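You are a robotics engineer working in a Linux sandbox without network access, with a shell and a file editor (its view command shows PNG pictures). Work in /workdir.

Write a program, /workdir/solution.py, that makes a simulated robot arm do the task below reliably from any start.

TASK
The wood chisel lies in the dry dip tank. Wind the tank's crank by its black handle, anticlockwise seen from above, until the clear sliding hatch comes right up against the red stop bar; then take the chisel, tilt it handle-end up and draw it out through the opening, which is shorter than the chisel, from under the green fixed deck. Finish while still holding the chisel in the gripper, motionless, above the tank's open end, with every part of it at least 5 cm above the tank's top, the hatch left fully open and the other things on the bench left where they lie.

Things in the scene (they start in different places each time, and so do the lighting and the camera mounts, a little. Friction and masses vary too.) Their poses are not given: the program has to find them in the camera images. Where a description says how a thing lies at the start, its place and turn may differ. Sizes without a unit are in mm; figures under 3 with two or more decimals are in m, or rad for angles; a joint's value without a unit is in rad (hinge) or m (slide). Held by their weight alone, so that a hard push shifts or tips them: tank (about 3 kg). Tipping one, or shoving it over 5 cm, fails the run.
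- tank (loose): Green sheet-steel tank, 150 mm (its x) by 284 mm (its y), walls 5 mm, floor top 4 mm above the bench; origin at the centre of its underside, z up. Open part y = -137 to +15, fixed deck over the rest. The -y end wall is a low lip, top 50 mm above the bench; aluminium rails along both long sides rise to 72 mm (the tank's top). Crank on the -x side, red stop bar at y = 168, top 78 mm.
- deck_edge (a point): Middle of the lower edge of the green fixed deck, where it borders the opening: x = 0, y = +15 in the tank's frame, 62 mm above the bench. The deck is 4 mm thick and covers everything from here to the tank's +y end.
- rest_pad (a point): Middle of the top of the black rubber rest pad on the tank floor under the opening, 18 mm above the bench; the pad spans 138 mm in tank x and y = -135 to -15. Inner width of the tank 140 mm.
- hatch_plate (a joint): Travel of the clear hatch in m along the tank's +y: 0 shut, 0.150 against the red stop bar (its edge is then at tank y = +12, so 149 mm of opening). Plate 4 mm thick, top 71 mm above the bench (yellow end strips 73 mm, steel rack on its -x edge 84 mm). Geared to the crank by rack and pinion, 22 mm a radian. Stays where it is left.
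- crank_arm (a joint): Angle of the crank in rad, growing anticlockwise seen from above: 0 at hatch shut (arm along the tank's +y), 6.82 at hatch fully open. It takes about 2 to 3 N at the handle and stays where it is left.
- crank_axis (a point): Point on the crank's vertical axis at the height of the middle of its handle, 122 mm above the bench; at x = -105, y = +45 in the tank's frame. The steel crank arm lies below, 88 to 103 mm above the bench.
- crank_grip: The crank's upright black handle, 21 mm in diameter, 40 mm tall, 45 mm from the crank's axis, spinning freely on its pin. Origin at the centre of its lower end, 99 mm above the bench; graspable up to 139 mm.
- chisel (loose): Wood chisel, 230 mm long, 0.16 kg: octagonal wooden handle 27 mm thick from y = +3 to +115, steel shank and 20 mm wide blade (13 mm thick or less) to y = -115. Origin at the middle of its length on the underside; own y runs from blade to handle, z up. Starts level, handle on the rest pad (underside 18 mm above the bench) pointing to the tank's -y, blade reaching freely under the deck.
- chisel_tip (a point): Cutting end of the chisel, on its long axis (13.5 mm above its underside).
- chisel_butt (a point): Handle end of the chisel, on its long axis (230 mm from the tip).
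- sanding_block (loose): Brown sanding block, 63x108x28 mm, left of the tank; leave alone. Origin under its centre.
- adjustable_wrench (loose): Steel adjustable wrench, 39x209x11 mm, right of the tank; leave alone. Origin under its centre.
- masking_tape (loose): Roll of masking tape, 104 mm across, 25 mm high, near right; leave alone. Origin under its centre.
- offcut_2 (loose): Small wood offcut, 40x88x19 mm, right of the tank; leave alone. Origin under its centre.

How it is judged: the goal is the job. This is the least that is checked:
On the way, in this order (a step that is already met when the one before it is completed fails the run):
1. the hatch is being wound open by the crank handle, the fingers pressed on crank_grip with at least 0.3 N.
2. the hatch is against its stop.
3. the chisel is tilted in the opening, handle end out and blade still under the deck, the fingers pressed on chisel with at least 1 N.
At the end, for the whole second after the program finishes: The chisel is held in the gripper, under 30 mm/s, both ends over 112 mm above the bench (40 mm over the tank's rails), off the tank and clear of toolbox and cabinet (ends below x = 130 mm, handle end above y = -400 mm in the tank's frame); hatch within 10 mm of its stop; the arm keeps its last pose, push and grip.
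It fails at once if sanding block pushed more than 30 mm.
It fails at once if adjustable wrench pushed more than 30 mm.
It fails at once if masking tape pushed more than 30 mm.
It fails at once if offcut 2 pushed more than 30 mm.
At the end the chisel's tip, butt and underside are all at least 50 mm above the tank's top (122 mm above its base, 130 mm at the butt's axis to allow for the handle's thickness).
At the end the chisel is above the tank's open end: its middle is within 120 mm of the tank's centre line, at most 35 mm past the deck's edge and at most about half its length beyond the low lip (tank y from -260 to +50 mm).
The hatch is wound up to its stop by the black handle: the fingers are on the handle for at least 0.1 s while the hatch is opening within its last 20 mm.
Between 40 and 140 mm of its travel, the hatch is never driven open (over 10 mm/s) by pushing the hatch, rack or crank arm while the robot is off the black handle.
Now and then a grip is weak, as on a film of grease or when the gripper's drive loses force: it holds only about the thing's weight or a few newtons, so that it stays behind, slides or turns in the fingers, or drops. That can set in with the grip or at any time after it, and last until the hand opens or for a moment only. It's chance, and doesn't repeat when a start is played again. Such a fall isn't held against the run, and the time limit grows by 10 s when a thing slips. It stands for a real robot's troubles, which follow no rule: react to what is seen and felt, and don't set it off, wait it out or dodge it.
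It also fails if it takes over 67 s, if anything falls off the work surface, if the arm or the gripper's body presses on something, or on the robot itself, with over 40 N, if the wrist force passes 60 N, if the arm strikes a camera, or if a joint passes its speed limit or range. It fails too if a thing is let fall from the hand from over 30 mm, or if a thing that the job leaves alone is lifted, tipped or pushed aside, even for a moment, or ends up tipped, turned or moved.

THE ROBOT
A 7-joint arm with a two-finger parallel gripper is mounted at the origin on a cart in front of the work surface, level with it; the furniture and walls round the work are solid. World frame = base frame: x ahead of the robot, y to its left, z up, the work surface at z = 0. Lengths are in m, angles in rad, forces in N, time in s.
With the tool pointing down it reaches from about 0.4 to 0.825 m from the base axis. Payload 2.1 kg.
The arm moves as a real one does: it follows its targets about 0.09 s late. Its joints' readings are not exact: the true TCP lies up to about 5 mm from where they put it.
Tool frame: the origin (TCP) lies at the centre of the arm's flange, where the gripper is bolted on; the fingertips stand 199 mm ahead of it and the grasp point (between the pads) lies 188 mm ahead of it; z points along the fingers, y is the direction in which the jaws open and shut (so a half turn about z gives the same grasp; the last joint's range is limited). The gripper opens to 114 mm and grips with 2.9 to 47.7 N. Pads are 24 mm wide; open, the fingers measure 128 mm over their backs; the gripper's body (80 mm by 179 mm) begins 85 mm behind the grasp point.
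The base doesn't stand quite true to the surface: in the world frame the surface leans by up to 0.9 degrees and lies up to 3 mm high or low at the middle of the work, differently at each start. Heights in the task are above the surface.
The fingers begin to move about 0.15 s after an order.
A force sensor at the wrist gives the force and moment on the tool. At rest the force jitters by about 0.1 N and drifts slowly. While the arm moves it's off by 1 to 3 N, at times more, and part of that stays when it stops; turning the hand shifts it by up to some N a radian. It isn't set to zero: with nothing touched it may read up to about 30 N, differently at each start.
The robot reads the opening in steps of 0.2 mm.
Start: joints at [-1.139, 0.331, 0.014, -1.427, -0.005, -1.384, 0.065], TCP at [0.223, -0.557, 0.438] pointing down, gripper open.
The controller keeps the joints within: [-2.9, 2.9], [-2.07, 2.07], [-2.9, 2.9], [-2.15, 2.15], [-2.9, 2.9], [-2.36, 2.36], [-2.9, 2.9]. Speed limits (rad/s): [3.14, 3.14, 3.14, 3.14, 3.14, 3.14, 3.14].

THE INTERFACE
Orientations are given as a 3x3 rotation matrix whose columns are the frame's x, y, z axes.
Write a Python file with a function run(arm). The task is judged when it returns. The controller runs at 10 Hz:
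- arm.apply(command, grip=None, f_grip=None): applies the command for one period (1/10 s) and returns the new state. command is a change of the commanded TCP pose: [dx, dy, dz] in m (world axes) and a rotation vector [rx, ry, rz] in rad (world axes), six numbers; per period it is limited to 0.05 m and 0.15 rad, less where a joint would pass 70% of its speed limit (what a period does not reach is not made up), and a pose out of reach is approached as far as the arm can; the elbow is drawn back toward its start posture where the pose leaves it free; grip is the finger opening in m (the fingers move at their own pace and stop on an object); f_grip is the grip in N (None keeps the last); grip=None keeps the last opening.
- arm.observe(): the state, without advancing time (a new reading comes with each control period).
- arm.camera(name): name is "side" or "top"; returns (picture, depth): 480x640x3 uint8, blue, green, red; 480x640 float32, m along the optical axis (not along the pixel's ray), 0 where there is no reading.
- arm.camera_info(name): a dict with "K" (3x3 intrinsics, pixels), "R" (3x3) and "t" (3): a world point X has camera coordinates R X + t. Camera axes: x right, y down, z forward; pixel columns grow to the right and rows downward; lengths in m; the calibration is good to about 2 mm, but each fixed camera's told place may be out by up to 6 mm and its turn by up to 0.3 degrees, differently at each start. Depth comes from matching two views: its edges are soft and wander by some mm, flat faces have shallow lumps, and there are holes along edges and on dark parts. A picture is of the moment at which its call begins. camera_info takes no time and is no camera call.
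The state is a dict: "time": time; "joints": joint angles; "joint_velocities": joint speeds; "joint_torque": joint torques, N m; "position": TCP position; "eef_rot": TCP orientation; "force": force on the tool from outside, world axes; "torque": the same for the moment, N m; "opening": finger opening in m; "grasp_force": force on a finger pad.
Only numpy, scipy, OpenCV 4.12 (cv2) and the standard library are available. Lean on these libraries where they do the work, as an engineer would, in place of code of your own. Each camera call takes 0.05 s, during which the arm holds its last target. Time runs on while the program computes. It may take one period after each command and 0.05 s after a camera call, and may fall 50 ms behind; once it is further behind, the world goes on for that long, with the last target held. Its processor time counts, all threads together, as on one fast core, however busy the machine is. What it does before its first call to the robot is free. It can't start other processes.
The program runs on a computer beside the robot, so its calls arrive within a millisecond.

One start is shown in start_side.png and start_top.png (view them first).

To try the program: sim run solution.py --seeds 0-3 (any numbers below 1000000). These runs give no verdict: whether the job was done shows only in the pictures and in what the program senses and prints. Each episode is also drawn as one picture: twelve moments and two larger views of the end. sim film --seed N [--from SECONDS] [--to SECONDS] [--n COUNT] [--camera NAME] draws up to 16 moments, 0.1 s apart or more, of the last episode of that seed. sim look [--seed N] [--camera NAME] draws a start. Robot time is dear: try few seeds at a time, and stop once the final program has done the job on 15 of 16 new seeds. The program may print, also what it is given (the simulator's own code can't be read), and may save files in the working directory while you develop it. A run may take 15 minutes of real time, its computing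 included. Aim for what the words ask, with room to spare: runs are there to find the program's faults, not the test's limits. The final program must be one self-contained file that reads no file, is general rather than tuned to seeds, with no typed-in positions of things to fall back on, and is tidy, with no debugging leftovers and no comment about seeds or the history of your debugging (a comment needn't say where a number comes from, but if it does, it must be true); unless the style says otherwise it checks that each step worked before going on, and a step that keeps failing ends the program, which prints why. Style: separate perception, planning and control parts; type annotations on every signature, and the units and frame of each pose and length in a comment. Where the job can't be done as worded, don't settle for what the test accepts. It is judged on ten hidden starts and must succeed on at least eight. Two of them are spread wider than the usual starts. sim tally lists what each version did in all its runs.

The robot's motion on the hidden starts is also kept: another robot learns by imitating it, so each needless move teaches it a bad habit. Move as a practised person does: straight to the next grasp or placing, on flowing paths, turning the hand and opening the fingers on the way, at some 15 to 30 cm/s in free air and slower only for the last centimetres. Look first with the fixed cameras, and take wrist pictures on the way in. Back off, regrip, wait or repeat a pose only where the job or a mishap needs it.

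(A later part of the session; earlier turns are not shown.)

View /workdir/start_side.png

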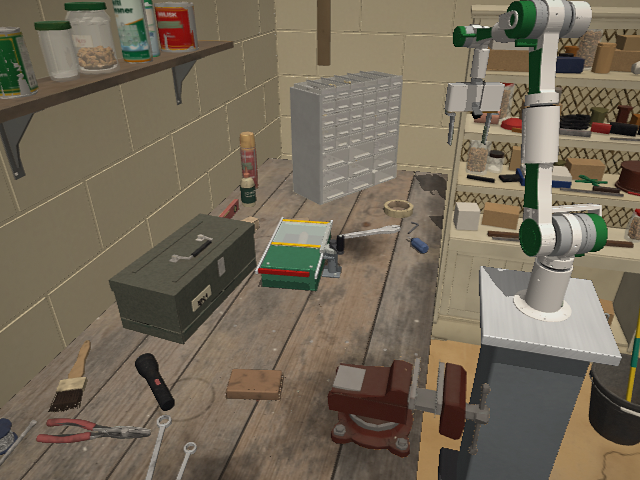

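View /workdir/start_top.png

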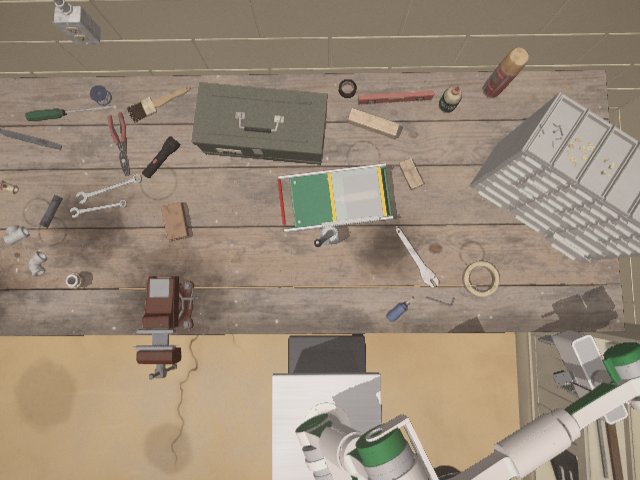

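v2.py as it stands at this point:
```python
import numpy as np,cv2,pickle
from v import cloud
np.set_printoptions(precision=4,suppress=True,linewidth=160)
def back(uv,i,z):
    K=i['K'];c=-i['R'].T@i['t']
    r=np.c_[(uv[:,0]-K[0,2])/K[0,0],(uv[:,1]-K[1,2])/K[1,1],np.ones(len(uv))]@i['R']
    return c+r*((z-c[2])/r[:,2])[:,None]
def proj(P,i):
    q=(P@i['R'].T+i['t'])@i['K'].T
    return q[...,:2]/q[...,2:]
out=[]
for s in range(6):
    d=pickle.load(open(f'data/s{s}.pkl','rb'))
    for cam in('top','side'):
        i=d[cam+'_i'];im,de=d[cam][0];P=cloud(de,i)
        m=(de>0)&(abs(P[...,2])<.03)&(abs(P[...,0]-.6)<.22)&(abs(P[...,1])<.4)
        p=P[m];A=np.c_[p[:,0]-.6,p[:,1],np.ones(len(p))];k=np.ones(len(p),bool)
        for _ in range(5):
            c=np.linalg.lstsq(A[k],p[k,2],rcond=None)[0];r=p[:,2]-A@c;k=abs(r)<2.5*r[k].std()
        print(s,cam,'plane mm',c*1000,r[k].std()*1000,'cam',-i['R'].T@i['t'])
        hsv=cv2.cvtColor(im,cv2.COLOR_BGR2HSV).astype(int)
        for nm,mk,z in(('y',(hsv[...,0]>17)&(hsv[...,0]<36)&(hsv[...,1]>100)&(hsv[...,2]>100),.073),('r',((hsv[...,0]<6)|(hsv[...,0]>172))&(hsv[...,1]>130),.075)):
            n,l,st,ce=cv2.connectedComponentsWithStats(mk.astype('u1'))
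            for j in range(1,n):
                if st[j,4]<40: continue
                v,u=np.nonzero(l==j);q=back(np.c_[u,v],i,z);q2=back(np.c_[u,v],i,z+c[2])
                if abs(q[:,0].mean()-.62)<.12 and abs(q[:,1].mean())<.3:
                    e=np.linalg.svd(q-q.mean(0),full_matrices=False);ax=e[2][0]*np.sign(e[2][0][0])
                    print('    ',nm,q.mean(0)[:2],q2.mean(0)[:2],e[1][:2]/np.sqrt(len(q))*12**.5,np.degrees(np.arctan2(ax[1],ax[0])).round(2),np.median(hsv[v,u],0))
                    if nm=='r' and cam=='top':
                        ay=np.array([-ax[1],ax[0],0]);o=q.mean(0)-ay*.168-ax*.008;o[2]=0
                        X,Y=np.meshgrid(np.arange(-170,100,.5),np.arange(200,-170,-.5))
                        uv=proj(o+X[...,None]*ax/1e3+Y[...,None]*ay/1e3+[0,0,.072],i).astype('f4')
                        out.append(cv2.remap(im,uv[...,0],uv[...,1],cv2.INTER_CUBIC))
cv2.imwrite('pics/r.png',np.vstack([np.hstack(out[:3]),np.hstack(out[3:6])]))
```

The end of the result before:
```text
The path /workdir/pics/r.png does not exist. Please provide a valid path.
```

```bash
cd /workdir; sed -i 's/abs(q\[:,1\].mean())<.3:/abs(q[:,1].mean())<.36:/' v2.py; python3 v2.py | grep -A3 '^1 '
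```

View /workdir/pics/r.png

```text
1 top plane mm [-14.629    2.2932  -7.5103] 4.245766345706344 cam [0.4497 0.006  1.4003]
     y [0.5722 0.1655] [0.5729 0.1664] [0.1427 0.0103] -6.62 [ 25. 153. 239.]
     y [0.5521 0.0205] [0.5527 0.0206] [0.1439 0.0109] -6.62 [ 25. 151. 239.]
     r [0.5918 0.3108] [0.5926 0.3125] [0.1321 0.0102] -6.65 [  2. 185. 187.]
1 side plane mm [-13.0194  -1.964   -3.0205] 3.7045186382796014 cam [0.3047 1.1338 0.7426]
     y [0.5552 0.0132] [0.5563 0.0081] [0.1454 0.0146] -4.95 [ 23. 247. 240.]
     y [0.5751 0.1607] [0.5764 0.1563] [0.1382 0.017 ] -5.67 [ 22. 249. 241.]
     r [0.5925 0.3088] [0.5938 0.305 ] [0.1324 0.0214] -6.09 [  1. 218. 105.]
```

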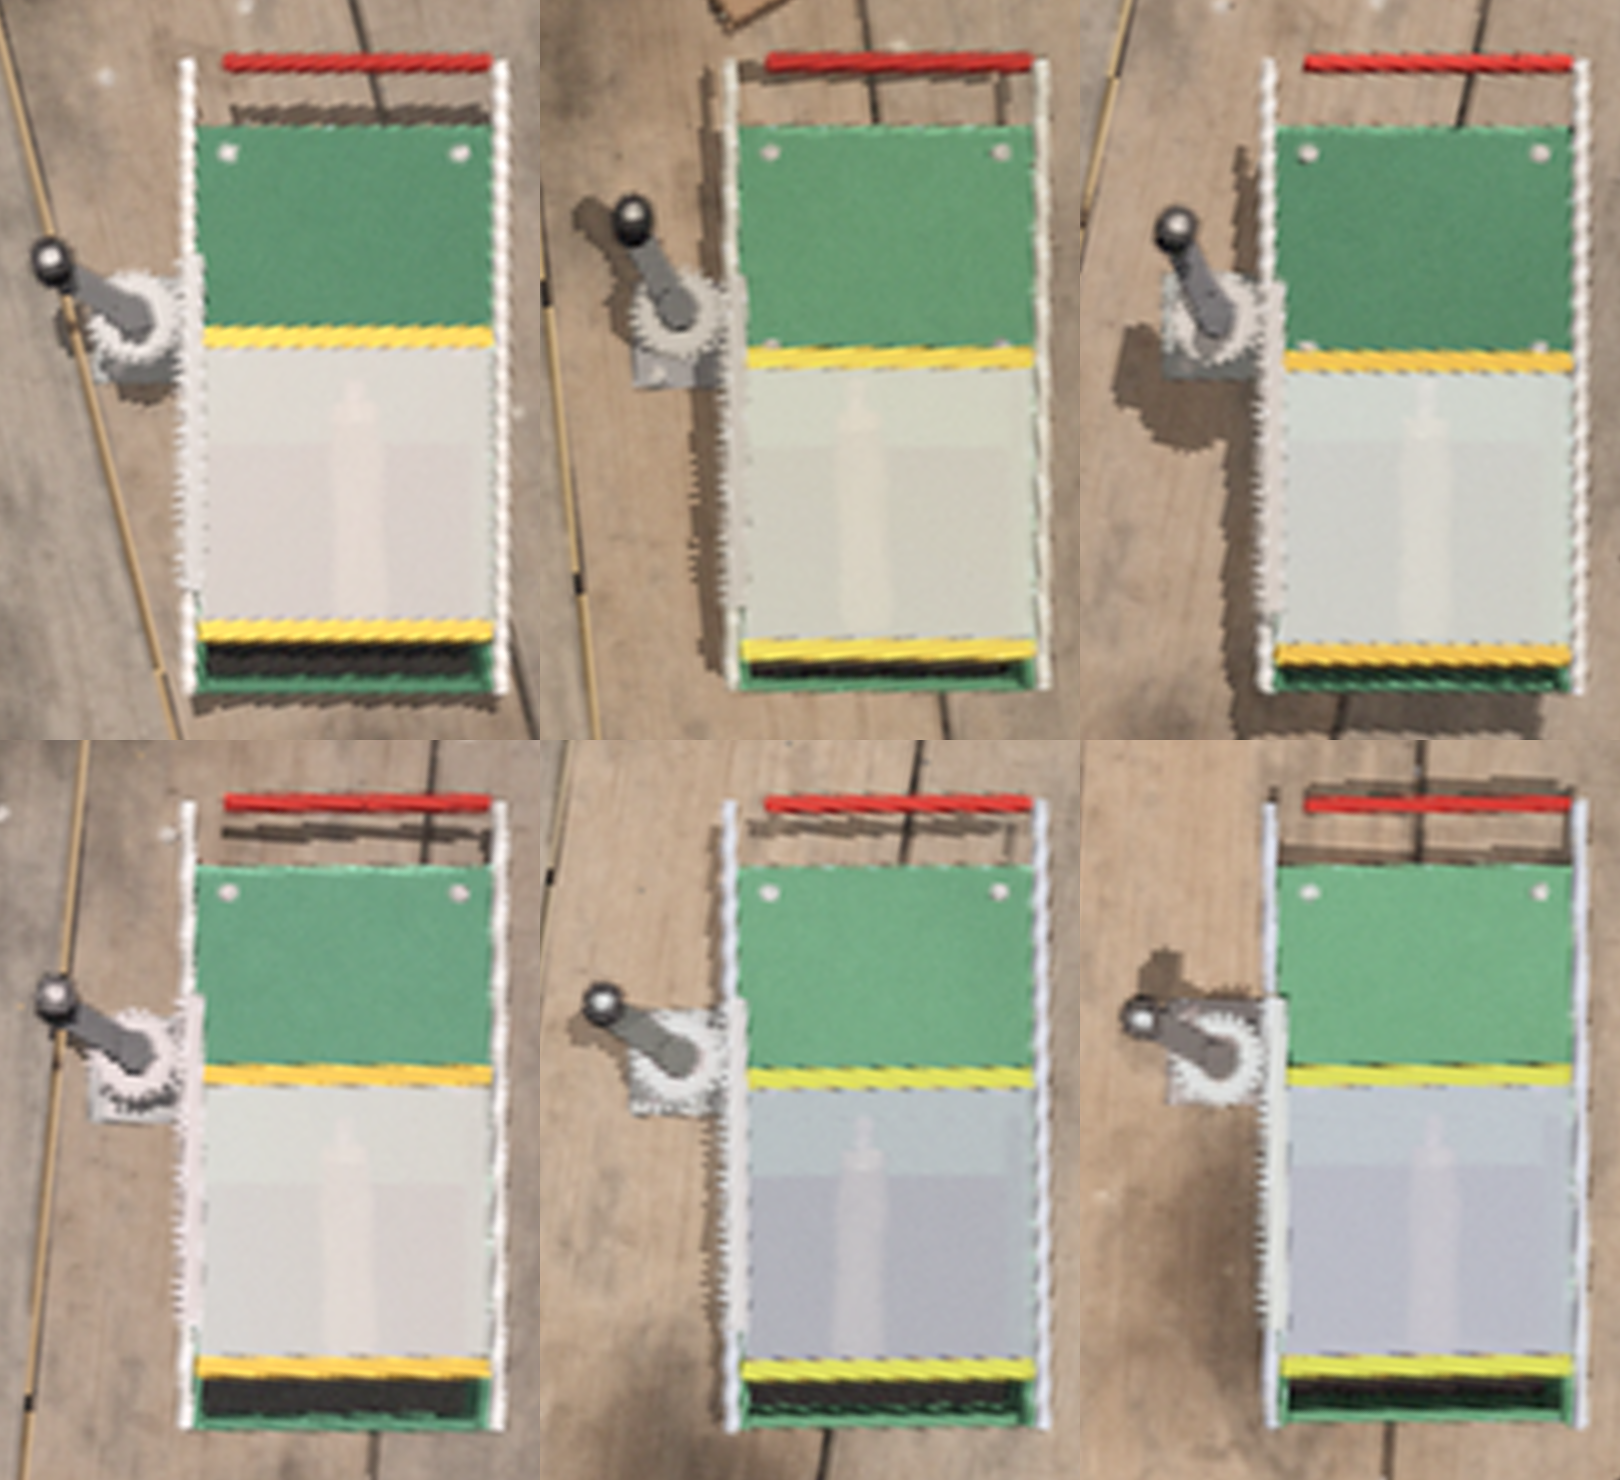

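```bash
cd /workdir; cat > exp1.py <<'E'
import numpy as np, pickle
from scipy.spatial.transform import Rotation as Ro, Slerp
def run(arm):
    L=[];I=[]
    s=arm.observe();cp=s['position'].copy();cR=Ro.from_matrix(s['eef_rot'])
    def step(g,R,grip=None,f=None,tag=''):
        nonlocal cp,cR
        p=g-R.apply([0,0,.188])
        s=arm.apply(np.r_[p-cp,(R*cR.inv()).as_rotvec()],grip,f);cp=p;cR=R
        L.append(dict(s,g=g.copy(),R=R.as_matrix(),tag=tag));return s
    def move(g,R,T,grip=None,f=None,tag=''):
        g0=cp+cR.apply([0,0,.188]);sl=Slerp([0,1],Ro.concatenate([cR,R]))
        for t in np.linspace(0,1,int(T*10)+1)[1:]:
            u=min(1,t*t*(3-2*t));s=step(g0+(g-g0)*u,sl(u),grip,f,tag)
        return s
    def snap(): I.append({n:(arm.camera(n),arm.camera_info(n)) for n in('top','side')})
    yaw=np.radians(-14.15);T=Ro.from_euler('z',yaw)
    o=np.array([.576,.229,0])-T.apply([.006,.172,0])
    ax=o+T.apply([-.105,.045,.126]);th=1.04
    h=lambda a:ax+T.apply([-.045*np.sin(a),.045*np.cos(a),0])
    R=T*Ro.from_matrix(np.array([[0,-1,0],[-1,0,0],[0,0,-1.]]))
    try:
        move(h(th)+[0,0,.06],R,3.5,.06,tag='go');move(h(th)+[0,0,.06],R,.5,tag='w')
        move(h(th),R,1,tag='down');s=move(h(th),R,.5,tag='w');f0=s['force'];snap()
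        move(h(th),R,1.5,0.,15,tag='close')
        for a in np.arange(th,6.85,.1):
            s=step(h(a),R,tag='wind%.2f'%a)
            if np.linalg.norm(s['force']-f0)>25:break
        g=L[-1]['g'];move(g,R,.5,tag='w');snap()
        move(g,R,.8,.06,tag='open');move(g+[0,0,.05],R,.6,tag='up');snap()
        move(o+T.apply([0,-.035,.14]),R,1.2,tag='over');snap()
        move(o+T.apply([-.1,-.3,.2]),R,1.8,tag='away');snap()
    finally: pickle.dump((L,I),open('/workdir/data/e1.pkl','wb'))
E
sim run exp1.py --seeds 0; cat > a1.py <<'E'
import numpy as np,pickle,cv2
from scipy.spatial.transform import Rotation as Ro
np.set_printoptions(precision=1,suppress=True,linewidth=200,floatmode='fixed')
L,I=pickle.load(open('data/e1.pkl','rb'))
f0=L[54]['force'];t0=L[54]['torque']
for s in L:
    g=s['position']+s['eef_rot'][:,2]*.188
    print('%.1f %-8s'%(s['time'],s['tag']),s['g']*1e3,(g-s['g'])*1e3,Ro.from_matrix(s['eef_rot']@s['R'].T).as_rotvec()*1e3,s['force']-f0,(s['torque']-t0)[:2]/.188,'%.1f %.1f j4 %.2f'%(s['opening']*1e3,s['grasp_force'],s['joints'][3]))
cv2.imwrite('pics/e.png',np.vstack([np.hstack([cv2.resize(i[c][0][0][y:y+170,x:x+170],None,fx=2.3,fy=2.3,interpolation=cv2.INTER_CUBIC) for i in I]) for c,x,y in(('top',240,170),('side',240,170))]))
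E
python3 a1.py
```

View /workdir/pics/e.png

```text
seed 0: ran (19.6 s)
  peaks (forces smoothed over 0.04 s; joint_speed as a share of its limit): {'wrist_N': 11.13, 'joint_speed': 0.33}
seed 0 drawn, picture: /workdir/pics/film_7_0.png
1 run
0.1 go       [ 227.4 -554.1  246.6] [-0.3 -1.7  0.2] [-0.1  0.1  1.1] [-0.4  0.4  0.3] [-0.4  0.2] 113.4 0.0 j4 -1.43
0.2 go       [ 228.7 -549.1  246.2] [-1.7 -6.9  1.7] [-6.0 -0.8  1.4] [-0.8 -0.3  0.2] [-0.9  0.2] 110.6 0.0 j4 -1.43
0.3 go       [ 230.7 -540.9  245.5] [-5.5 -9.7  2.6] [-6.1  1.8 -0.3] [-1.8 -0.1  0.6] [-0.6  0.7] 99.0 0.0 j4 -1.44
0.4 go       [ 233.4 -529.8  244.5] [ -6.2 -11.3   3.3] [-6.0  2.2  2.3] [-1.2  0.4  0.7] [-0.4  0.3] 85.7 0.0 j4 -1.47
0.5 go       [ 236.9 -516.0  243.4] [ -6.7 -12.9   3.7] [-6.1  2.9  5.2] [-0.7  0.4  0.4] [-0.4  0.3] 72.2 0.0 j4 -1.50
0.6 go       [ 240.9 -499.6  242.0] [ -7.1 -14.7   4.2] [-6.4  3.3  7.4] [-1.2  0.2  0.1] [-0.3  0.3] 61.9 0.0 j4 -1.53
0.7 go       [ 245.5 -481.0  240.4] [ -7.4 -16.6   4.5] [-6.5  3.2  9.0] [-1.4  0.4  0.2] [-0.4  0.3] 60.2 0.0 j4 -1.57
0.8 go       [ 250.7 -460.2  238.7] [ -7.7 -18.3   4.8] [-6.6  3.2 10.5] [-1.0  0.7 -0.3] [-0.3  0.3] 59.9 0.0 j4 -1.61
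0.9 go       [ 256.3 -437.5  236.8] [ -8.5 -19.9   5.0] [-6.6  3.1 11.0] [-1.0  0.1 -0.1] [-0.3  0.2] 59.9 0.0 j4 -1.65
1.0 go       [ 262.3 -413.0  234.7] [ -9.5 -21.7   5.2] [-6.5  2.9 10.2] [-0.5  0.6 -0.5] [-0.2  0.4] 59.9 0.0 j4 -1.69
1.1 go       [ 268.7 -387.1  232.5] [ -9.7 -22.8   5.4] [-6.1  2.4 10.4] [-0.4  0.5 -0.2] [-0.3  0.2] 59.9 0.0 j4 -1.74
1.2 go       [ 275.5 -359.9  230.2] [ -9.8 -23.9   5.6] [-5.9  2.1 10.7] [ 0.4  1.3 -0.3] [-0.3  0.3] 59.9 0.0 j4 -1.79
1.3 go       [ 282.5 -331.5  227.8] [-10.0 -24.9   5.7] [-6.0  2.2 11.0] [-1.6  0.3 -0.0] [-0.2  0.3] 59.9 0.0 j4 -1.83
1.4 go       [ 289.7 -302.3  225.4] [-10.3 -25.8   5.9] [-6.3  2.5 12.7] [-0.3  1.9 -0.3] [-0.1  0.3] 59.9 0.0 j4 -1.88
1.5 go       [ 297.2 -272.3  222.8] [-10.5 -26.4   6.0] [-6.1  2.3 13.2] [0.0 1.5 0.1] [-0.2  0.2] 59.9 0.0 j4 -1.92
1.6 go       [ 304.7 -241.9  220.3] [-11.0 -26.8   6.0] [-5.2  2.2 12.1] [-0.1  1.6  0.4] [-0.1  0.2] 59.9 0.0 j4 -1.96
1.7 go       [ 312.3 -211.1  217.7] [-12.2 -27.4   6.1] [-3.8  3.7  9.7] [-0.4  0.4  0.1] [-0.2  0.3] 59.9 0.0 j4 -1.99
1.8 go       [ 319.9 -180.2  215.1] [-12.7 -27.2   6.1] [-2.4  5.6 10.0] [-0.8  0.7 -0.2] [-0.2  0.1] 59.9 0.0 j4 -2.02
1.9 go       [ 327.6 -149.5  212.5] [-12.6 -26.8   6.1] [-2.0  6.2 11.2] [0.4 0.1 0.2] [-0.2  0.2] 59.9 0.0 j4 -2.05
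2.0 go       [ 335.1 -119.0  209.9] [-12.6 -26.7   6.1] [-2.0  6.7 11.0] [-0.2  0.3  0.2] [-0.0  0.3] 59.9 0.0 j4 -2.07
2.1 go       [342.5 -89.0 207.4] [-12.5 -26.4   6.1] [-2.1  7.5 11.1] [-0.4  0.4  0.8] [-0.2  0.3] 59.9 0.0 j4 -2.09
2.2 go       [349.7 -59.8 204.9] [-12.0 -25.3   6.1] [-2.9  7.9 13.1] [-1.3  0.1  0.3] [-0.0  0.2] 59.9 0.0 j4 -2.10
2.3 go       [356.8 -31.4 202.5] [-11.3 -23.8   6.1] [-3.7  7.4 17.5] [-0.1  1.2  0.7] [-0.2  0.2] 59.9 0.0 j4 -2.10
2.4 go       [363.5  -4.2 200.2] [-11.0 -23.0   6.7] [-4.5  5.0 16.9] [ 0.1  0.6 -0.4] [0.0 0.2] 59.9 0.0 j4 -2.10
2.5 go       [369.9  21.7 198.0] [-11.4 -22.3   5.6] [-5.0  4.8 13.9] [-0.3  0.3 -0.2] [-0.0  0.1] 59.9 0.0 j4 -2.10
2.6 go       [376.0  46.2 196.0] [-12.6 -21.4   4.5] [-5.2  7.8 12.5] [-0.4 -0.5 -0.1] [-0.1  0.1] 59.9 0.0 j4 -2.10
2.7 go       [381.6  68.9 194.1] [-12.5 -19.9   4.3] [-4.6  8.4 10.7] [-0.0  1.0 -0.7] [0.0 0.1] 59.9 0.0 j4 -2.09
2.8 go       [386.7  89.6 192.3] [-12.0 -18.5   4.2] [-4.6  7.8  9.5] [ 0.9  0.2 -0.8] [-0.0  0.1] 59.9 0.0 j4 -2.08
2.9 go       [391.3 108.3 190.7] [-11.2 -16.7   4.0] [-4.3  6.5  8.0] [ 0.7 -0.2  0.5] [0.0 0.1] 59.9 0.0 j4 -2.07
3.0 go       [395.4 124.7 189.4] [-10.3 -14.7   3.9] [-3.8  5.1  6.2] [-0.3 -0.9  0.4] [0.1 0.1] 59.9 0.0 j4 -2.05
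3.1 go       [398.8 138.5 188.2] [ -9.9 -12.7   3.8] [-3.7  5.2  4.5] [0.7 1.1 0.5] [-0.0  0.1] 59.9 0.0 j4 -2.04
3.2 go       [401.6 149.6 187.3] [ -9.4 -10.2   3.6] [-3.9  5.2  3.5] [-0.1 -0.3  0.1] [-0.0  0.1] 59.9 0.0 j4 -2.02
3.3 go       [403.6 157.8 186.6] [-9.1 -6.9  3.4] [-3.6  5.3  3.4] [ 0.2  0.2 -0.2] [0.1 0.2] 59.9 0.0 j4 -2.01
3.4 go       [404.8 162.8 186.1] [-8.2 -4.3  3.3] [-3.5  5.3  2.2] [-0.3  0.2  0.4] [0.0 0.1] 59.9 0.0 j4 -2.00
3.5 go       [405.3 164.6 186.0] [-6.7 -1.8  3.1] [-3.1  5.4 -0.2] [0.1 0.8 0.1] [0.2 0.2] 59.9 0.0 j4 -1.99
3.6 w        [405.3 164.6 186.0] [-5.6 -0.5  2.9] [-2.9  5.7 -2.3] [-0.2  0.5 -0.2] [0.1 0.1] 59.9 0.0 j4 -1.99
3.7 w        [405.3 164.6 186.0] [-5.0 -0.6  2.8] [-2.7  5.8 -3.4] [ 0.0  0.2 -0.1] [-0.0  0.1] 59.9 0.0 j4 -1.98
3.8 w        [405.3 164.6 186.0] [-4.6 -0.7  2.8] [-2.5  5.8 -3.7] [ 0.1  0.1 -0.1] [0.0 0.1] 59.9 0.0 j4 -1.98
3.9 w        [405.3 164.6 186.0] [-4.4 -0.7  2.8] [-2.3  5.7 -3.7] [ 0.1 -0.1 -0.2] [-0.1  0.1] 59.9 0.0 j4 -1.98
4.0 w        [405.3 164.6 186.0] [-4.4 -0.6  2.8] [-2.3  5.8 -3.5] [-0.2  0.3 -0.1] [-0.0  0.2] 59.9 0.0 j4 -1.98
4.1 down     [405.3 164.6 184.3] [-4.6 -0.7  4.0] [-2.7  6.6 -3.3] [0.0 0.0 0.2] [0.1 0.1] 59.9 0.0 j4 -1.98
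4.2 down     [405.3 164.6 179.8] [-5.0 -0.9  6.8] [-3.7  8.4 -3.2] [0.3 0.2 0.4] [0.1 0.1] 59.9 0.0 j4 -1.98
4.3 down     [405.3 164.6 173.0] [-3.2  0.0  9.9] [-1.6  4.2 -3.1] [0.6 0.1 0.4] [-0.0 -0.0] 59.9 0.0 j4 -1.98
4.4 down     [405.3 164.6 164.9] [-2.3  0.6 10.7] [ 0.0  1.5 -3.0] [-0.4  0.5  0.2] [0.0 0.1] 59.9 0.0 j4 -1.99
4.5 down     [405.3 164.6 156.0] [-4.0 -0.4 10.7] [-2.3  6.1 -3.0] [0.3 0.1 0.1] [-0.1  0.0] 59.9 0.0 j4 -2.00
4.6 down     [405.3 164.6 147.1] [-5.1 -0.9 10.4] [-3.9  9.0 -3.0] [0.4 0.5 0.2] [-0.0  0.1] 59.9 0.0 j4 -2.01
4.7 down     [405.3 164.6 139.0] [-5.0 -0.8  9.6] [-3.5  8.3 -3.0] [ 0.0 -0.1  0.5] [-0.0 -0.0] 59.9 0.0 j4 -2.02
4.8 down     [405.3 164.6 132.2] [-4.9 -0.8  8.4] [-3.2  7.8 -3.0] [-0.1  0.1 -0.3] [0.0 0.1] 59.9 0.0 j4 -2.03
4.9 down     [405.3 164.6 127.7] [-4.8 -0.7  6.7] [-3.1  7.5 -3.0] [0.4 0.1 0.1] [-0.0  0.1] 59.9 0.0 j4 -2.04
5.0 down     [405.3 164.6 126.0] [-4.8 -0.7  4.4] [-3.0  7.3 -2.9] [ 0.1  0.0 -0.1] [0.0 0.1] 59.9 0.0 j4 -2.04
5.1 w        [405.3 164.6 126.0] [-4.7 -0.7  2.9] [-2.9  6.8 -3.2] [0.0 0.1 0.0] [0.0 0.0] 59.9 0.0 j4 -2.04
5.2 w        [405.3 164.6 126.0] [-5.2 -1.1  2.2] [-3.6  7.4 -3.3] [-0.1 -0.2  0.1] [-0.0  0.1] 59.9 0.0 j4 -2.04
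5.3 w        [405.3 164.6 126.0] [-5.9 -1.6  1.7] [-4.7  8.5 -2.9] [0.4 0.1 0.1] [-0.0  0.0] 59.9 0.0 j4 -2.04
5.4 w        [405.3 164.6 126.0] [-6.2 -1.6  1.6] [-4.6  9.1 -2.9] [-0.0  0.4 -0.1] [-0.0  0.1] 59.9 0.0 j4 -2.04
5.5 w        [405.3 164.6 126.0] [-5.6 -1.2  2.0] [-3.9  8.1 -2.9] [0.0 0.0 0.0] [0.0 0.0] 59.9 0.0 j4 -2.04
5.7 close    [405.3 164.6 126.0] [-4.8 -0.8  2.6] [-3.0  6.8 -2.9] [0.0 0.1 0.1] [-0.0  0.1] 59.9 0.0 j4 -2.03
5.8 close    [405.3 164.6 126.0] [-4.7 -0.7  2.7] [-2.8  6.5 -2.9] [0.2 0.2 0.0] [0.0 0.1] 57.1 0.0 j4 -2.03
5.9 close    [405.3 164.6 126.0] [-4.6 -0.7  2.7] [-2.7  6.4 -3.0] [0.2 0.1 0.2] [0.1 0.1] 45.3 0.0 j4 -2.03
6.0 close    [405.3 164.6 126.0] [-4.5 -0.6  2.8] [-2.6  6.3 -2.9] [0.5 0.2 0.2] [-0.0  0.0] 32.2 0.0 j4 -2.03
6.1 close    [405.3 164.6 126.0] [-2.6 -0.4  2.8] [-0.6  1.0  1.0] [ 0.9  0.3 -0.2] [-0.9 -0.2] 20.2 15.0 j4 -2.03
6.2 close    [405.3 164.6 126.0] [-2.6 -0.4  2.8] [-0.2  1.3 -2.1] [ 0.7 -0.2 -0.2] [-0.6 -0.3] 20.2 15.0 j4 -2.03
6.3 close    [405.3 164.6 126.0] [-2.7 -0.4  2.8] [-0.3  1.6  1.4] [ 1.3  0.5 -1.3] [ 0.2 -1.2] 20.2 15.0 j4 -2.02
6.4 close    [405.3 164.6 126.0] [-2.8 -0.5  2.8] [-0.8  2.0 -0.2] [ 2.1  0.5 -2.0] [ 0.3 -2.1] 20.2 15.0 j4 -2.02
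6.5 close    [405.3 164.6 126.0] [-3.2 -0.9  2.8] [-1.7  3.2 -1.6] [ 2.2  0.4 -1.8] [-0.1 -2.3] 20.2 15.0 j4 -2.02
6.6 close    [405.3 164.6 126.0] [-3.4 -1.1  2.8] [-2.2  3.9 -2.6] [ 2.5  0.0 -1.9] [-0.1 -2.7] 20.2 15.0 j4 -2.02
6.7 close    [405.3 164.6 126.0] [-3.7 -1.5  2.8] [-2.3  4.8 -4.1] [ 2.5  0.4 -1.8] [-0.0 -2.6] 20.2 15.0 j4 -2.02
6.8 close    [405.3 164.6 126.0] [-3.8 -1.6  2.8] [-2.5  5.1 -4.8] [ 2.3  0.4 -1.9] [-0.1 -2.7] 20.2 15.0 j4 -2.02
6.9 close    [405.3 164.6 126.0] [-4.0 -1.8  2.8] [-2.6  5.5 -5.9] [ 2.2  0.3 -1.7] [-0.1 -2.7] 20.2 15.0 j4 -2.02
7.0 close    [405.3 164.6 126.0] [-4.0 -1.8  2.8] [-2.7  5.7 -5.9] [ 2.3  0.6 -2.1] [-0.1 -2.7] 20.2 15.0 j4 -2.02
7.1 close    [405.3 164.6 126.0] [-4.1 -1.9  2.8] [-3.7  5.6 -4.6] [ 2.3  0.5 -2.1] [-0.1 -2.6] 20.2 15.0 j4 -2.02
7.2 wind1.04 [405.3 164.6 126.0] [-4.1 -1.8  2.8] [-4.8  5.4 -3.0] [ 2.2  0.5 -2.2] [-0.2 -2.5] 20.2 15.0 j4 -2.02
7.3 wind1.14 [402.3 161.2 126.0] [-1.3  1.3  2.8] [-4.5  5.2 -1.9] [ 2.6  0.3 -2.7] [-0.1 -2.8] 20.2 15.0 j4 -2.02
7.4 wind1.24 [399.6 157.6 126.0] [-0.4  2.9  2.8] [-5.7  4.9  1.3] [ 3.2 -0.1 -3.4] [-0.3 -3.5] 20.2 15.0 j4 -2.02
7.5 wind1.34 [397.4 153.7 126.0] [-0.9  3.0  2.8] [-4.4  4.7 -0.4] [ 3.9  0.4 -4.0] [-0.0 -4.1] 20.2 15.0 j4 -2.03
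7.6 wind1.44 [395.5 149.6 126.0] [-1.7  2.3  2.8] [-3.5  5.2 -3.2] [ 4.1  0.6 -5.1] [ 0.3 -4.2] 20.2 15.0 j4 -2.04
7.7 wind1.54 [394.0 145.3 126.0] [-2.5  2.4  2.7] [-2.9  5.6 -3.7] [ 4.0  0.8 -5.5] [ 0.4 -4.4] 20.2 15.0 j4 -2.04
7.8 wind1.64 [393.0 140.9 126.0] [-4.0  4.3  2.7] [ 1.6  7.9 -5.7] [ 3.9  1.0 -4.5] [ 0.4 -4.3] 20.2 15.0 j4 -2.05
7.9 wind1.74 [392.5 136.5 126.0] [-5.1  6.9  2.7] [1.9 8.2 0.5] [ 3.4  1.4 -4.2] [ 0.6 -3.9] 20.2 15.0 j4 -2.05
8.0 wind1.84 [392.3 132.0 126.0] [-6.4  7.8  2.6] [1.3 9.4 3.2] [ 0.7  1.3 -3.0] [ 1.3 -1.6] 20.2 15.0 j4 -2.05
8.1 wind1.94 [392.7 127.5 126.0] [-7.5  7.4  2.6] [ 0.7 10.9  1.9] [-0.5  2.6 -1.9] [2.1 0.4] 20.2 15.0 j4 -2.06
8.2 wind2.04 [393.4 123.1 126.0] [-8.5  5.7  2.5] [-2.1 13.4 -4.4] [-1.4  2.1 -2.4] [1.9 0.6] 20.2 15.0 j4 -2.06
8.3 wind2.14 [394.6 118.7 126.0] [-9.2  4.0  2.5] [-3.9 15.0 -4.1] [-1.1  1.5 -3.5] [1.7 1.1] 20.2 15.0 j4 -2.06
8.4 wind2.24 [396.3 114.5 126.0] [-9.6  2.8  2.4] [-4.0 14.3 -4.6] [-2.8  1.2 -3.8] [1.3 2.6] 20.2 15.0 j4 -2.06
8.5 wind2.34 [398.3 110.5 126.0] [-9.8  1.6  2.3] [-4.5 12.4 -4.4] [-2.3  1.2 -0.8] [0.8 2.6] 20.2 15.0 j4 -2.06
8.6 wind2.44 [400.8 106.8 126.0] [-9.8  0.7  2.3] [-5.1 11.9 -4.6] [-3.1 -0.2 -1.0] [0.0 3.5] 20.2 15.0 j4 -2.06
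8.7 wind2.54 [403.6 103.2 126.0] [-9.6 -0.1  2.2] [-6.1 11.8 -4.8] [-4.1 -1.1 -0.2] [-1.0  4.4] 20.2 15.0 j4 -2.05
8.8 wind2.64 [406.7 100.0 126.0] [-9.1 -1.2  2.2] [-6.0 10.6 -6.8] [-3.7 -1.0 -1.2] [-1.5  4.4] 20.2 15.0 j4 -2.05
8.9 wind2.74 [410.1  97.1 126.0] [-7.5 -2.7  2.2] [ -4.0   7.3 -12.2] [-2.6 -0.9 -3.6] [-0.6  2.9] 20.2 15.0 j4 -2.04
9.0 wind2.84 [413.9  94.6 126.0] [-7.7 -2.5  2.2] [-5.1  7.5 -9.5] [-3.6 -2.5 -2.4] [-2.4  3.8] 20.2 15.0 j4 -2.03
9.1 wind2.94 [417.8  92.4 126.0] [-8.0 -2.3  2.2] [-5.4  7.7 -7.8] [-3.7 -3.0 -3.4] [-3.2  3.8] 20.2 15.0 j4 -2.02
9.2 wind3.04 [422.0  90.7 126.0] [-7.9 -1.1  2.2] [-3.8  6.7 -6.3] [-2.5 -2.7 -4.6] [-2.7  3.1] 20.2 15.0 j4 -2.02
9.3 wind3.14 [426.3  89.4 126.0] [-8.0 -0.3  2.3] [-3.1  6.5 -4.4] [-2.3 -2.3 -5.6] [-2.5  2.7] 20.2 15.0 j4 -2.01
9.4 wind3.24 [430.7  88.5 126.0] [-8.1 -0.4  2.3] [-3.3  6.6 -3.5] [-2.4 -2.5 -6.1] [-2.8  2.4] 20.2 15.0 j4 -2.00
9.5 wind3.34 [435.1  88.0 126.0] [-8.2 -0.6  2.3] [-3.2  6.5 -3.2] [-1.9 -2.5 -7.2] [-2.8  2.1] 20.2 15.0 j4 -1.99
9.6 wind3.44 [439.6  88.0 126.0] [-8.2 -0.8  2.3] [-3.0  6.4 -3.0] [-1.1 -2.9 -7.1] [-2.9  1.8] 20.2 15.0 j4 -1.98
9.7 wind3.54 [444.1  88.5 126.0] [-8.1 -1.0  2.3] [-2.4  6.3 -3.4] [-1.2 -2.3 -8.6] [-2.3  1.5] 20.2 15.0 j4 -1.97
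9.8 wind3.64 [448.5  89.4 126.0] [-8.1 -1.2  2.4] [-1.6  6.4 -4.3] [-1.2 -1.2 -9.0] [-1.3  1.4] 20.2 15.0 j4 -1.96
9.9 wind3.74 [452.8  90.7 126.0] [-8.0 -1.4  2.4] [-2.2  6.3 -2.9] [-1.5 -1.4 -9.5] [-1.7  1.2] 20.2 15.0 j4 -1.95
10.0 wind3.84 [457.0  92.5 126.0] [-7.9 -1.6  2.4] [-2.3  6.4 -2.4] [ -1.1  -1.4 -10.2] [-1.7  1.1] 20.2 15.0 j4 -1.94
10.1 wind3.94 [460.9  94.7 126.0] [-7.8 -1.7  2.5] [-2.4  6.4 -1.0] [ -0.4  -1.4 -10.0] [-1.7  0.8] 20.2 15.0 j4 -1.93
10.2 wind4.04 [464.6  97.2 126.0] [-7.6 -1.8  2.5] [-2.3  6.3 -0.7] [ -0.8  -1.6 -11.0] [-1.8  0.6] 20.2 15.0 j4 -1.92
10.3 wind4.14 [468.0 100.1 126.0] [-7.3 -1.8  2.5] [-2.2  6.2 -0.3] [ -0.2  -2.1 -10.5] [-1.9  0.4] 20.2 15.0 j4 -1.91
10.4 wind4.24 [471.2 103.3 126.0] [-7.3 -2.2  2.6] [-1.3  7.2 -2.0] [ -1.4  -0.5 -10.2] [-0.9  1.2] 20.2 15.0 j4 -1.90
10.5 wind4.34 [474.0 106.9 126.0] [-7.3 -2.6  2.6] [-0.9  8.0 -3.3] [-1.8 -0.2 -9.4] [-0.3  2.1] 20.2 15.0 j4 -1.89
10.6 wind4.44 [476.4 110.7 126.0] [-7.1 -2.7  2.6] [-0.9  7.9 -3.1] [-1.6 -0.6 -9.4] [-0.4  2.2] 20.2 15.0 j4 -1.88
10.7 wind4.54 [478.4 114.7 126.0] [-6.9 -2.7  2.7] [-1.4  7.7 -2.1] [-1.6 -0.6 -9.0] [-0.5  2.5] 20.2 15.0 j4 -1.88
10.8 wind4.64 [480.0 118.9 126.0] [-6.6 -2.7  2.7] [-1.9  7.6 -1.1] [-2.9 -1.1 -9.2] [-0.6  2.8] 20.2 15.0 j4 -1.87
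10.9 wind4.74 [481.2 123.2 126.0] [-6.5 -3.1  2.7] [-2.2  8.3 -1.7] [-2.9 -0.6 -8.6] [-0.5  3.7] 20.2 15.0 j4 -1.86
11.0 wind4.84 [482.0 127.6 126.0] [-6.2 -3.7  2.7] [-2.6  8.4 -2.1] [-3.5 -0.7 -8.6] [-0.8  4.3] 20.2 15.0 j4 -1.86
11.1 wind4.94 [482.3 132.1 126.0] [-4.8 -4.3  2.8] [-3.0  6.1 -2.5] [-2.3 -1.7 -9.8] [-1.1  2.6] 20.2 15.0 j4 -1.86
11.2 wind5.04 [482.2 136.6 126.0] [-4.0 -5.6  2.8] [-2.8  6.0 -5.6] [-3.0 -0.8 -9.4] [-1.2  3.1] 20.2 15.0 j4 -1.85
11.3 wind5.14 [481.6 141.1 126.0] [-3.3 -6.1  2.9] [-3.3  5.4 -6.0] [-2.5 -2.0 -9.0] [-1.7  2.5] 20.2 15.0 j4 -1.85
11.4 wind5.24 [480.6 145.5 126.0] [-2.8 -5.5  2.9] [-3.1  4.7 -5.0] [-1.4 -1.9 -9.7] [-1.8  1.8] 20.2 15.0 j4 -1.85
11.5 wind5.34 [479.1 149.7 126.0] [-2.3 -5.0  2.9] [-2.9  4.3 -4.2] [ -0.9  -1.8 -10.2] [-1.9  1.2] 20.2 15.0 j4 -1.85
11.6 wind5.44 [477.2 153.8 126.0] [-1.9 -4.5  3.0] [-3.2  4.9 -3.7] [-1.4 -2.0 -7.8] [-2.3  1.5] 20.2 15.0 j4 -1.85
11.7 wind5.54 [474.9 157.7 126.0] [-1.3 -4.5  3.0] [-3.9  6.2 -4.3] [-2.2 -2.9 -6.5] [-3.0  2.6] 20.2 15.0 j4 -1.85
11.8 wind5.64 [472.3 161.3 126.0] [ 0.5 -5.3  3.1] [-3.2  3.8 -7.8] [  0.2  -1.8 -10.1] [-2.0  0.4] 20.2 15.0 j4 -1.85
11.9 wind5.74 [469.3 164.7 126.0] [ 0.8 -4.5  3.1] [-2.6  3.0 -0.1] [  1.4  -2.0 -10.2] [-1.8 -0.5] 20.2 15.0 j4 -1.85
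12.0 wind5.84 [466.0 167.7 126.0] [-0.1 -2.6  3.1] [-2.1  4.0  2.4] [ 0.8 -2.3 -9.9] [-2.1 -0.4] 20.2 15.0 j4 -1.86
12.1 wind5.94 [462.4 170.4 126.0] [-0.7 -1.5  3.1] [-1.9  4.6  2.6] [ 0.6 -1.8 -9.5] [-2.1 -0.6] 20.2 15.0 j4 -1.87
12.2 wind6.04 [458.5 172.7 126.0] [-0.4 -1.3  3.2] [-1.3  3.8  1.0] [ 1.1 -1.7 -9.1] [-1.8 -0.9] 20.2 15.0 j4 -1.87
12.3 wind6.14 [454.4 174.6 126.0] [ 0.1 -1.2  3.2] [-0.8  2.5 -0.4] [ 0.7 -1.2 -9.4] [-1.9 -0.9] 20.2 15.0 j4 -1.88
12.4 wind6.24 [450.2 176.1 126.0] [ 0.9 -1.1  3.2] [ 0.0  0.4 -2.2] [ 0.7 -1.3 -9.3] [-1.8 -0.9] 20.2 15.0 j4 -1.89
12.5 wind6.34 [445.8 177.2 126.0] [ 0.6 -0.5  3.2] [-0.3  1.5 -1.7] [ 1.8 -0.9 -8.9] [-1.6 -1.3] 20.2 15.0 j4 -1.90
12.6 wind6.44 [441.4 177.8 126.0] [ 0.2 -0.1  3.2] [-0.7  2.6 -1.4] [ 2.2 -0.5 -8.7] [-1.2 -1.8] 20.2 15.0 j4 -1.91
12.7 wind6.54 [436.9 178.0 126.0] [-0.3  0.4  3.2] [-1.3  4.0 -0.9] [ 1.8 -1.6 -8.7] [-1.5 -1.8] 20.2 15.0 j4 -1.92
12.8 wind6.64 [432.4 177.7 126.0] [-0.3  0.6  3.2] [-1.3  4.2 -1.3] [ 2.1 -0.5 -8.7] [-1.1 -2.1] 20.2 15.0 j4 -1.92
12.9 wind6.74 [427.9 177.0 126.0] [-0.5  0.9  3.1] [-1.3  4.5 -1.5] [ 2.0 -0.9 -8.7] [-1.1 -2.2] 20.2 15.0 j4 -1.93
13.0 wind6.84 [423.6 175.8 126.0] [-0.6  1.2  3.1] [-1.4  4.7 -1.6] [ 2.5 -1.0 -8.4] [-0.9 -2.4] 20.2 15.0 j4 -1.94
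13.1 w        [423.6 175.8 126.0] [-3.3  0.4  3.1] [-1.1  3.7 -1.7] [ 3.6  0.0 -9.7] [-0.4 -3.6] 20.2 15.0 j4 -1.95
13.2 w        [423.6 175.8 126.0] [-3.9  0.2  3.1] [-1.6  4.1 -1.6] [ 2.9 -0.4 -8.3] [-0.6 -2.9] 20.2 15.0 j4 -1.95
13.3 w        [423.6 175.8 126.0] [-3.9  0.2  3.1] [-1.7  3.9 -1.5] [ 3.1 -0.6 -9.3] [-0.5 -3.2] 20.2 15.0 j4 -1.95
13.4 w        [423.6 175.8 126.0] [-3.9  0.2  3.1] [-1.8  3.6 -1.4] [ 3.4 -0.4 -9.6] [-0.6 -3.7] 20.2 15.0 j4 -1.95
13.5 w        [423.6 175.8 126.0] [-4.5  0.1  3.1] [-2.0  5.1 -2.0] [ 2.6 -0.3 -9.3] [-0.5 -3.1] 20.2 15.0 j4 -1.95
13.7 open     [423.6 175.8 126.0] [-4.5  0.0  3.1] [-1.5  5.1 -2.3] [ 3.0  0.1 -9.8] [-0.1 -3.4] 20.2 15.0 j4 -1.95
13.8 open     [423.6 175.8 126.0] [-5.5 -0.2  3.9] [-2.2  7.5 -2.8] [0.1 0.2 1.6] [0.1 0.0] 23.1 0.0 j4 -1.95
13.9 open     [423.6 175.8 126.0] [-6.9  0.1  3.7] [-3.7 10.6 -0.5] [-0.3  0.4  0.7] [0.2 0.1] 34.9 0.0 j4 -1.95
14.0 open     [423.6 175.8 126.0] [-6.9  0.5  3.7] [-3.4  9.8  0.5] [0.0 0.7 0.1] [0.1 0.0] 48.2 0.0 j4 -1.95
14.1 open     [423.6 175.8 126.0] [-5.9  0.1  3.8] [-2.6  7.5 -0.7] [-0.2  0.6  0.6] [0.0 0.1] 58.2 0.0 j4 -1.95
14.2 open     [423.6 175.8 126.0] [-5.5 -0.3  3.6] [-2.4  6.6 -1.7] [0.2 0.4 0.3] [0.0 0.1] 59.7 0.0 j4 -1.95
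14.3 open     [423.6 175.8 126.0] [-5.2 -0.6  3.2] [-2.6  6.7 -2.3] [0.1 0.5 0.3] [-0.0  0.1] 59.9 0.0 j4 -1.95
14.4 open     [423.6 175.8 126.0] [-5.2 -0.8  2.9] [-2.9  7.0 -2.8] [0.2 0.0 0.2] [-0.1  0.1] 59.9 0.0 j4 -1.95
14.5 up       [423.6 175.8 129.7] [-4.9 -0.8 -0.2] [-3.2  7.5 -3.0] [0.2 0.5 0.5] [0.1 0.1] 59.9 0.0 j4 -1.95
14.6 up       [423.6 175.8 139.0] [-5.0 -0.8 -5.8] [-4.0  9.5 -2.9] [ 0.2  0.4 -0.4] [-0.0  0.0] 59.9 0.0 j4 -1.94
14.7 up       [423.6 175.8 151.0] [-4.8 -0.5 -8.2] [-3.4  9.3 -2.8] [ 0.2  0.3 -0.5] [-0.0  0.1] 59.9 0.0 j4 -1.93
14.8 up       [423.6 175.8 163.0] [-4.4 -0.4 -7.7] [-2.8  7.6 -2.9] [0.2 0.0 0.6] [ 0.0 -0.1] 59.9 0.0 j4 -1.91
14.9 up       [423.6 175.8 172.3] [-4.2 -0.4 -5.2] [-2.2  6.1 -2.9] [-0.2 -0.1 -0.0] [-0.0  0.0] 59.9 0.0 j4 -1.90
15.0 up       [423.6 175.8 176.0] [-4.1 -0.4 -0.6] [-1.9  5.4 -2.9] [-0.1  0.1  0.2] [0.0 0.1] 59.9 0.0 j4 -1.89
15.2 over     [425.5 173.0 175.3] [-6.3  2.0  3.5] [-2.2  6.2 -2.2] [-0.1  0.0  0.4] [0.0 0.1] 59.9 0.0 j4 -1.88
15.3 over     [430.7 165.0 173.3] [-9.7  6.2  5.5] [-2.8  6.6  0.7] [-0.5  0.3  0.3] [0.1 0.2] 59.9 0.0 j4 -1.88
15.4 over     [438.6 153.0 170.4] [-11.4   9.7   6.3] [-2.2  5.5  0.5] [0.0 0.4 0.7] [0.1 0.1] 59.9 0.0 j4 -1.88
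15.5 over     [448.5 138.0 166.7] [-12.9  12.0   6.7] [-2.5  5.9 -0.5] [0.3 0.1 0.8] [0.0 0.1] 59.9 0.0 j4 -1.87
15.6 over     [459.7 120.9 162.5] [-14.0  13.6   7.1] [-2.7  6.0 -1.2] [ 0.7 -0.1  0.5] [0.1 0.1] 59.9 0.0 j4 -1.86
15.7 over     [471.6 102.8 158.0] [-14.6  14.5   7.3] [-2.8  6.1 -1.7] [0.3 0.5 0.6] [0.0 0.1] 59.9 0.0 j4 -1.85
15.8 over     [483.5  84.7 153.5] [-14.7  14.4   7.3] [-3.0  6.2 -2.1] [0.4 0.7 0.2] [0.0 0.0] 59.9 0.0 j4 -1.84
15.9 over     [494.7  67.6 149.3] [-14.2  13.6   7.2] [-3.2  6.3 -2.5] [ 0.7  0.4 -0.1] [-0.0  0.1] 59.9 0.0 j4 -1.83
16.0 over     [504.6  52.6 145.6] [-13.1  11.7   6.7] [-3.2  6.0 -3.3] [0.1 0.1 1.0] [0.0 0.1] 59.9 0.0 j4 -1.81
16.1 over     [512.5  40.6 142.7] [-11.0   8.3   6.1] [-3.0  4.6 -5.5] [0.8 0.0 0.1] [-0.1  0.1] 59.9 0.0 j4 -1.79
16.2 over     [517.7  32.6 140.7] [-7.4  4.5  5.2] [-2.8  0.1 -7.5] [ 1.0 -0.5 -0.4] [-0.1 -0.3] 59.9 0.0 j4 -1.78
16.3 over     [519.6  29.7 140.0] [-5.5  0.2  4.0] [-3.2  2.5 -7.6] [ 0.4 -0.6 -0.1] [-0.2  0.1] 59.9 0.0 j4 -1.77
16.5 away     [518.1  27.7 140.5] [-2.7  0.6  2.6] [-2.5  4.2 -4.0] [0.4 0.4 0.1] [0.0 0.1] 59.9 0.0 j4 -1.77
16.6 away     [514.0  21.8 142.1] [0.9 6.5 1.6] [-1.3  3.5  1.1] [0.6 0.8 0.3] [ 0.3 -0.2] 59.9 0.0 j4 -1.77
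16.7 away     [507.6  12.5 144.4] [2.5 9.4 0.8] [-1.7  4.9  2.0] [-0.2  1.1 -0.0] [0.2 0.0] 59.9 0.0 j4 -1.78
16.8 away     [499.2   0.4 147.6] [ 3.5 11.4  0.2] [-1.8  5.6  2.1] [0.7 0.8 0.2] [ 0.1 -0.0] 59.9 0.0 j4 -1.80
16.9 away     [489.1 -14.1 151.3] [ 4.4 12.1 -0.1] [-2.2  5.7  0.1] [1.4 0.5 0.1] [ 0.1 -0.0] 59.9 0.0 j4 -1.81
17.0 away     [477.6 -30.5 155.6] [ 5.2 12.9 -0.4] [-2.4  5.6 -1.6] [0.3 0.1 0.2] [-0.0  0.1] 59.9 0.0 j4 -1.83
17.1 away     [465.2 -48.4 160.2] [ 5.9 13.6 -0.5] [-2.5  5.5 -2.5] [1.0 0.4 0.6] [ 0.0 -0.0] 59.9 0.0 j4 -1.85
17.2 away     [452.1 -67.2 165.0] [ 6.5 14.3 -0.7] [-2.5  5.3 -2.9] [ 0.6 -0.4 -0.2] [0.1 0.1] 59.9 0.0 j4 -1.87
17.3 away     [438.7 -86.5 170.0] [ 6.7 14.6 -0.7] [-2.6  5.1 -3.2] [-0.8  0.7  0.2] [0.1 0.1] 59.9 0.0 j4 -1.88
17.4 away     [ 425.3 -105.8  175.0] [ 6.7 14.6 -0.7] [-2.6  5.1 -3.5] [-0.5  0.3 -0.2] [0.0 0.1] 59.9 0.0 j4 -1.90
17.5 away     [ 412.2 -124.6  179.8] [ 6.2 14.2 -0.5] [-2.6  5.4 -3.7] [ 0.2  0.6 -0.1] [-0.0  0.1] 59.9 0.0 j4 -1.91
17.6 away     [ 399.8 -142.5  184.4] [ 5.4 13.5 -0.3] [-2.4  6.1 -3.9] [ 0.1  0.8 -1.1] [0.0 0.1] 59.9 0.0 j4 -1.91
17.7 away     [ 388.3 -158.9  188.7] [ 4.1 12.5 -0.0] [-2.0  7.4 -4.2] [-0.8  0.3  0.2] [-0.0  0.1] 59.9 0.0 j4 -1.92
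17.8 away     [ 378.2 -173.4  192.4] [ 2.2 11.1  0.4] [-1.2  9.4 -4.8] [0.5 0.0 0.9] [-0.0  0.1] 59.9 0.0 j4 -1.92
17.9 away     [ 369.8 -185.5  195.6] [-0.2  8.8  0.7] [-0.4 11.1 -7.0] [ 0.4  1.0 -0.2] [0.0 0.1] 59.9 0.0 j4 -1.92
18.0 away     [ 363.4 -194.8  197.9] [-3.3  5.3  0.7] [  0.0  11.8 -11.0] [-0.5  0.9  0.0] [0.0 0.1] 59.9 0.0 j4 -1.92
18.1 away     [ 359.3 -200.7  199.5] [-5.6  2.4  0.7] [ -0.2  11.4 -12.6] [-0.3 -0.2  0.3] [-0.1  0.0] 59.9 0.0 j4 -1.92
18.2 away     [ 357.8 -202.8  200.0] [-6.8  0.6  1.0] [-0.0 11.2 -9.3] [-0.3 -0.4 -0.4] [-0.0  0.2] 59.9 0.0 j4 -1.92
```

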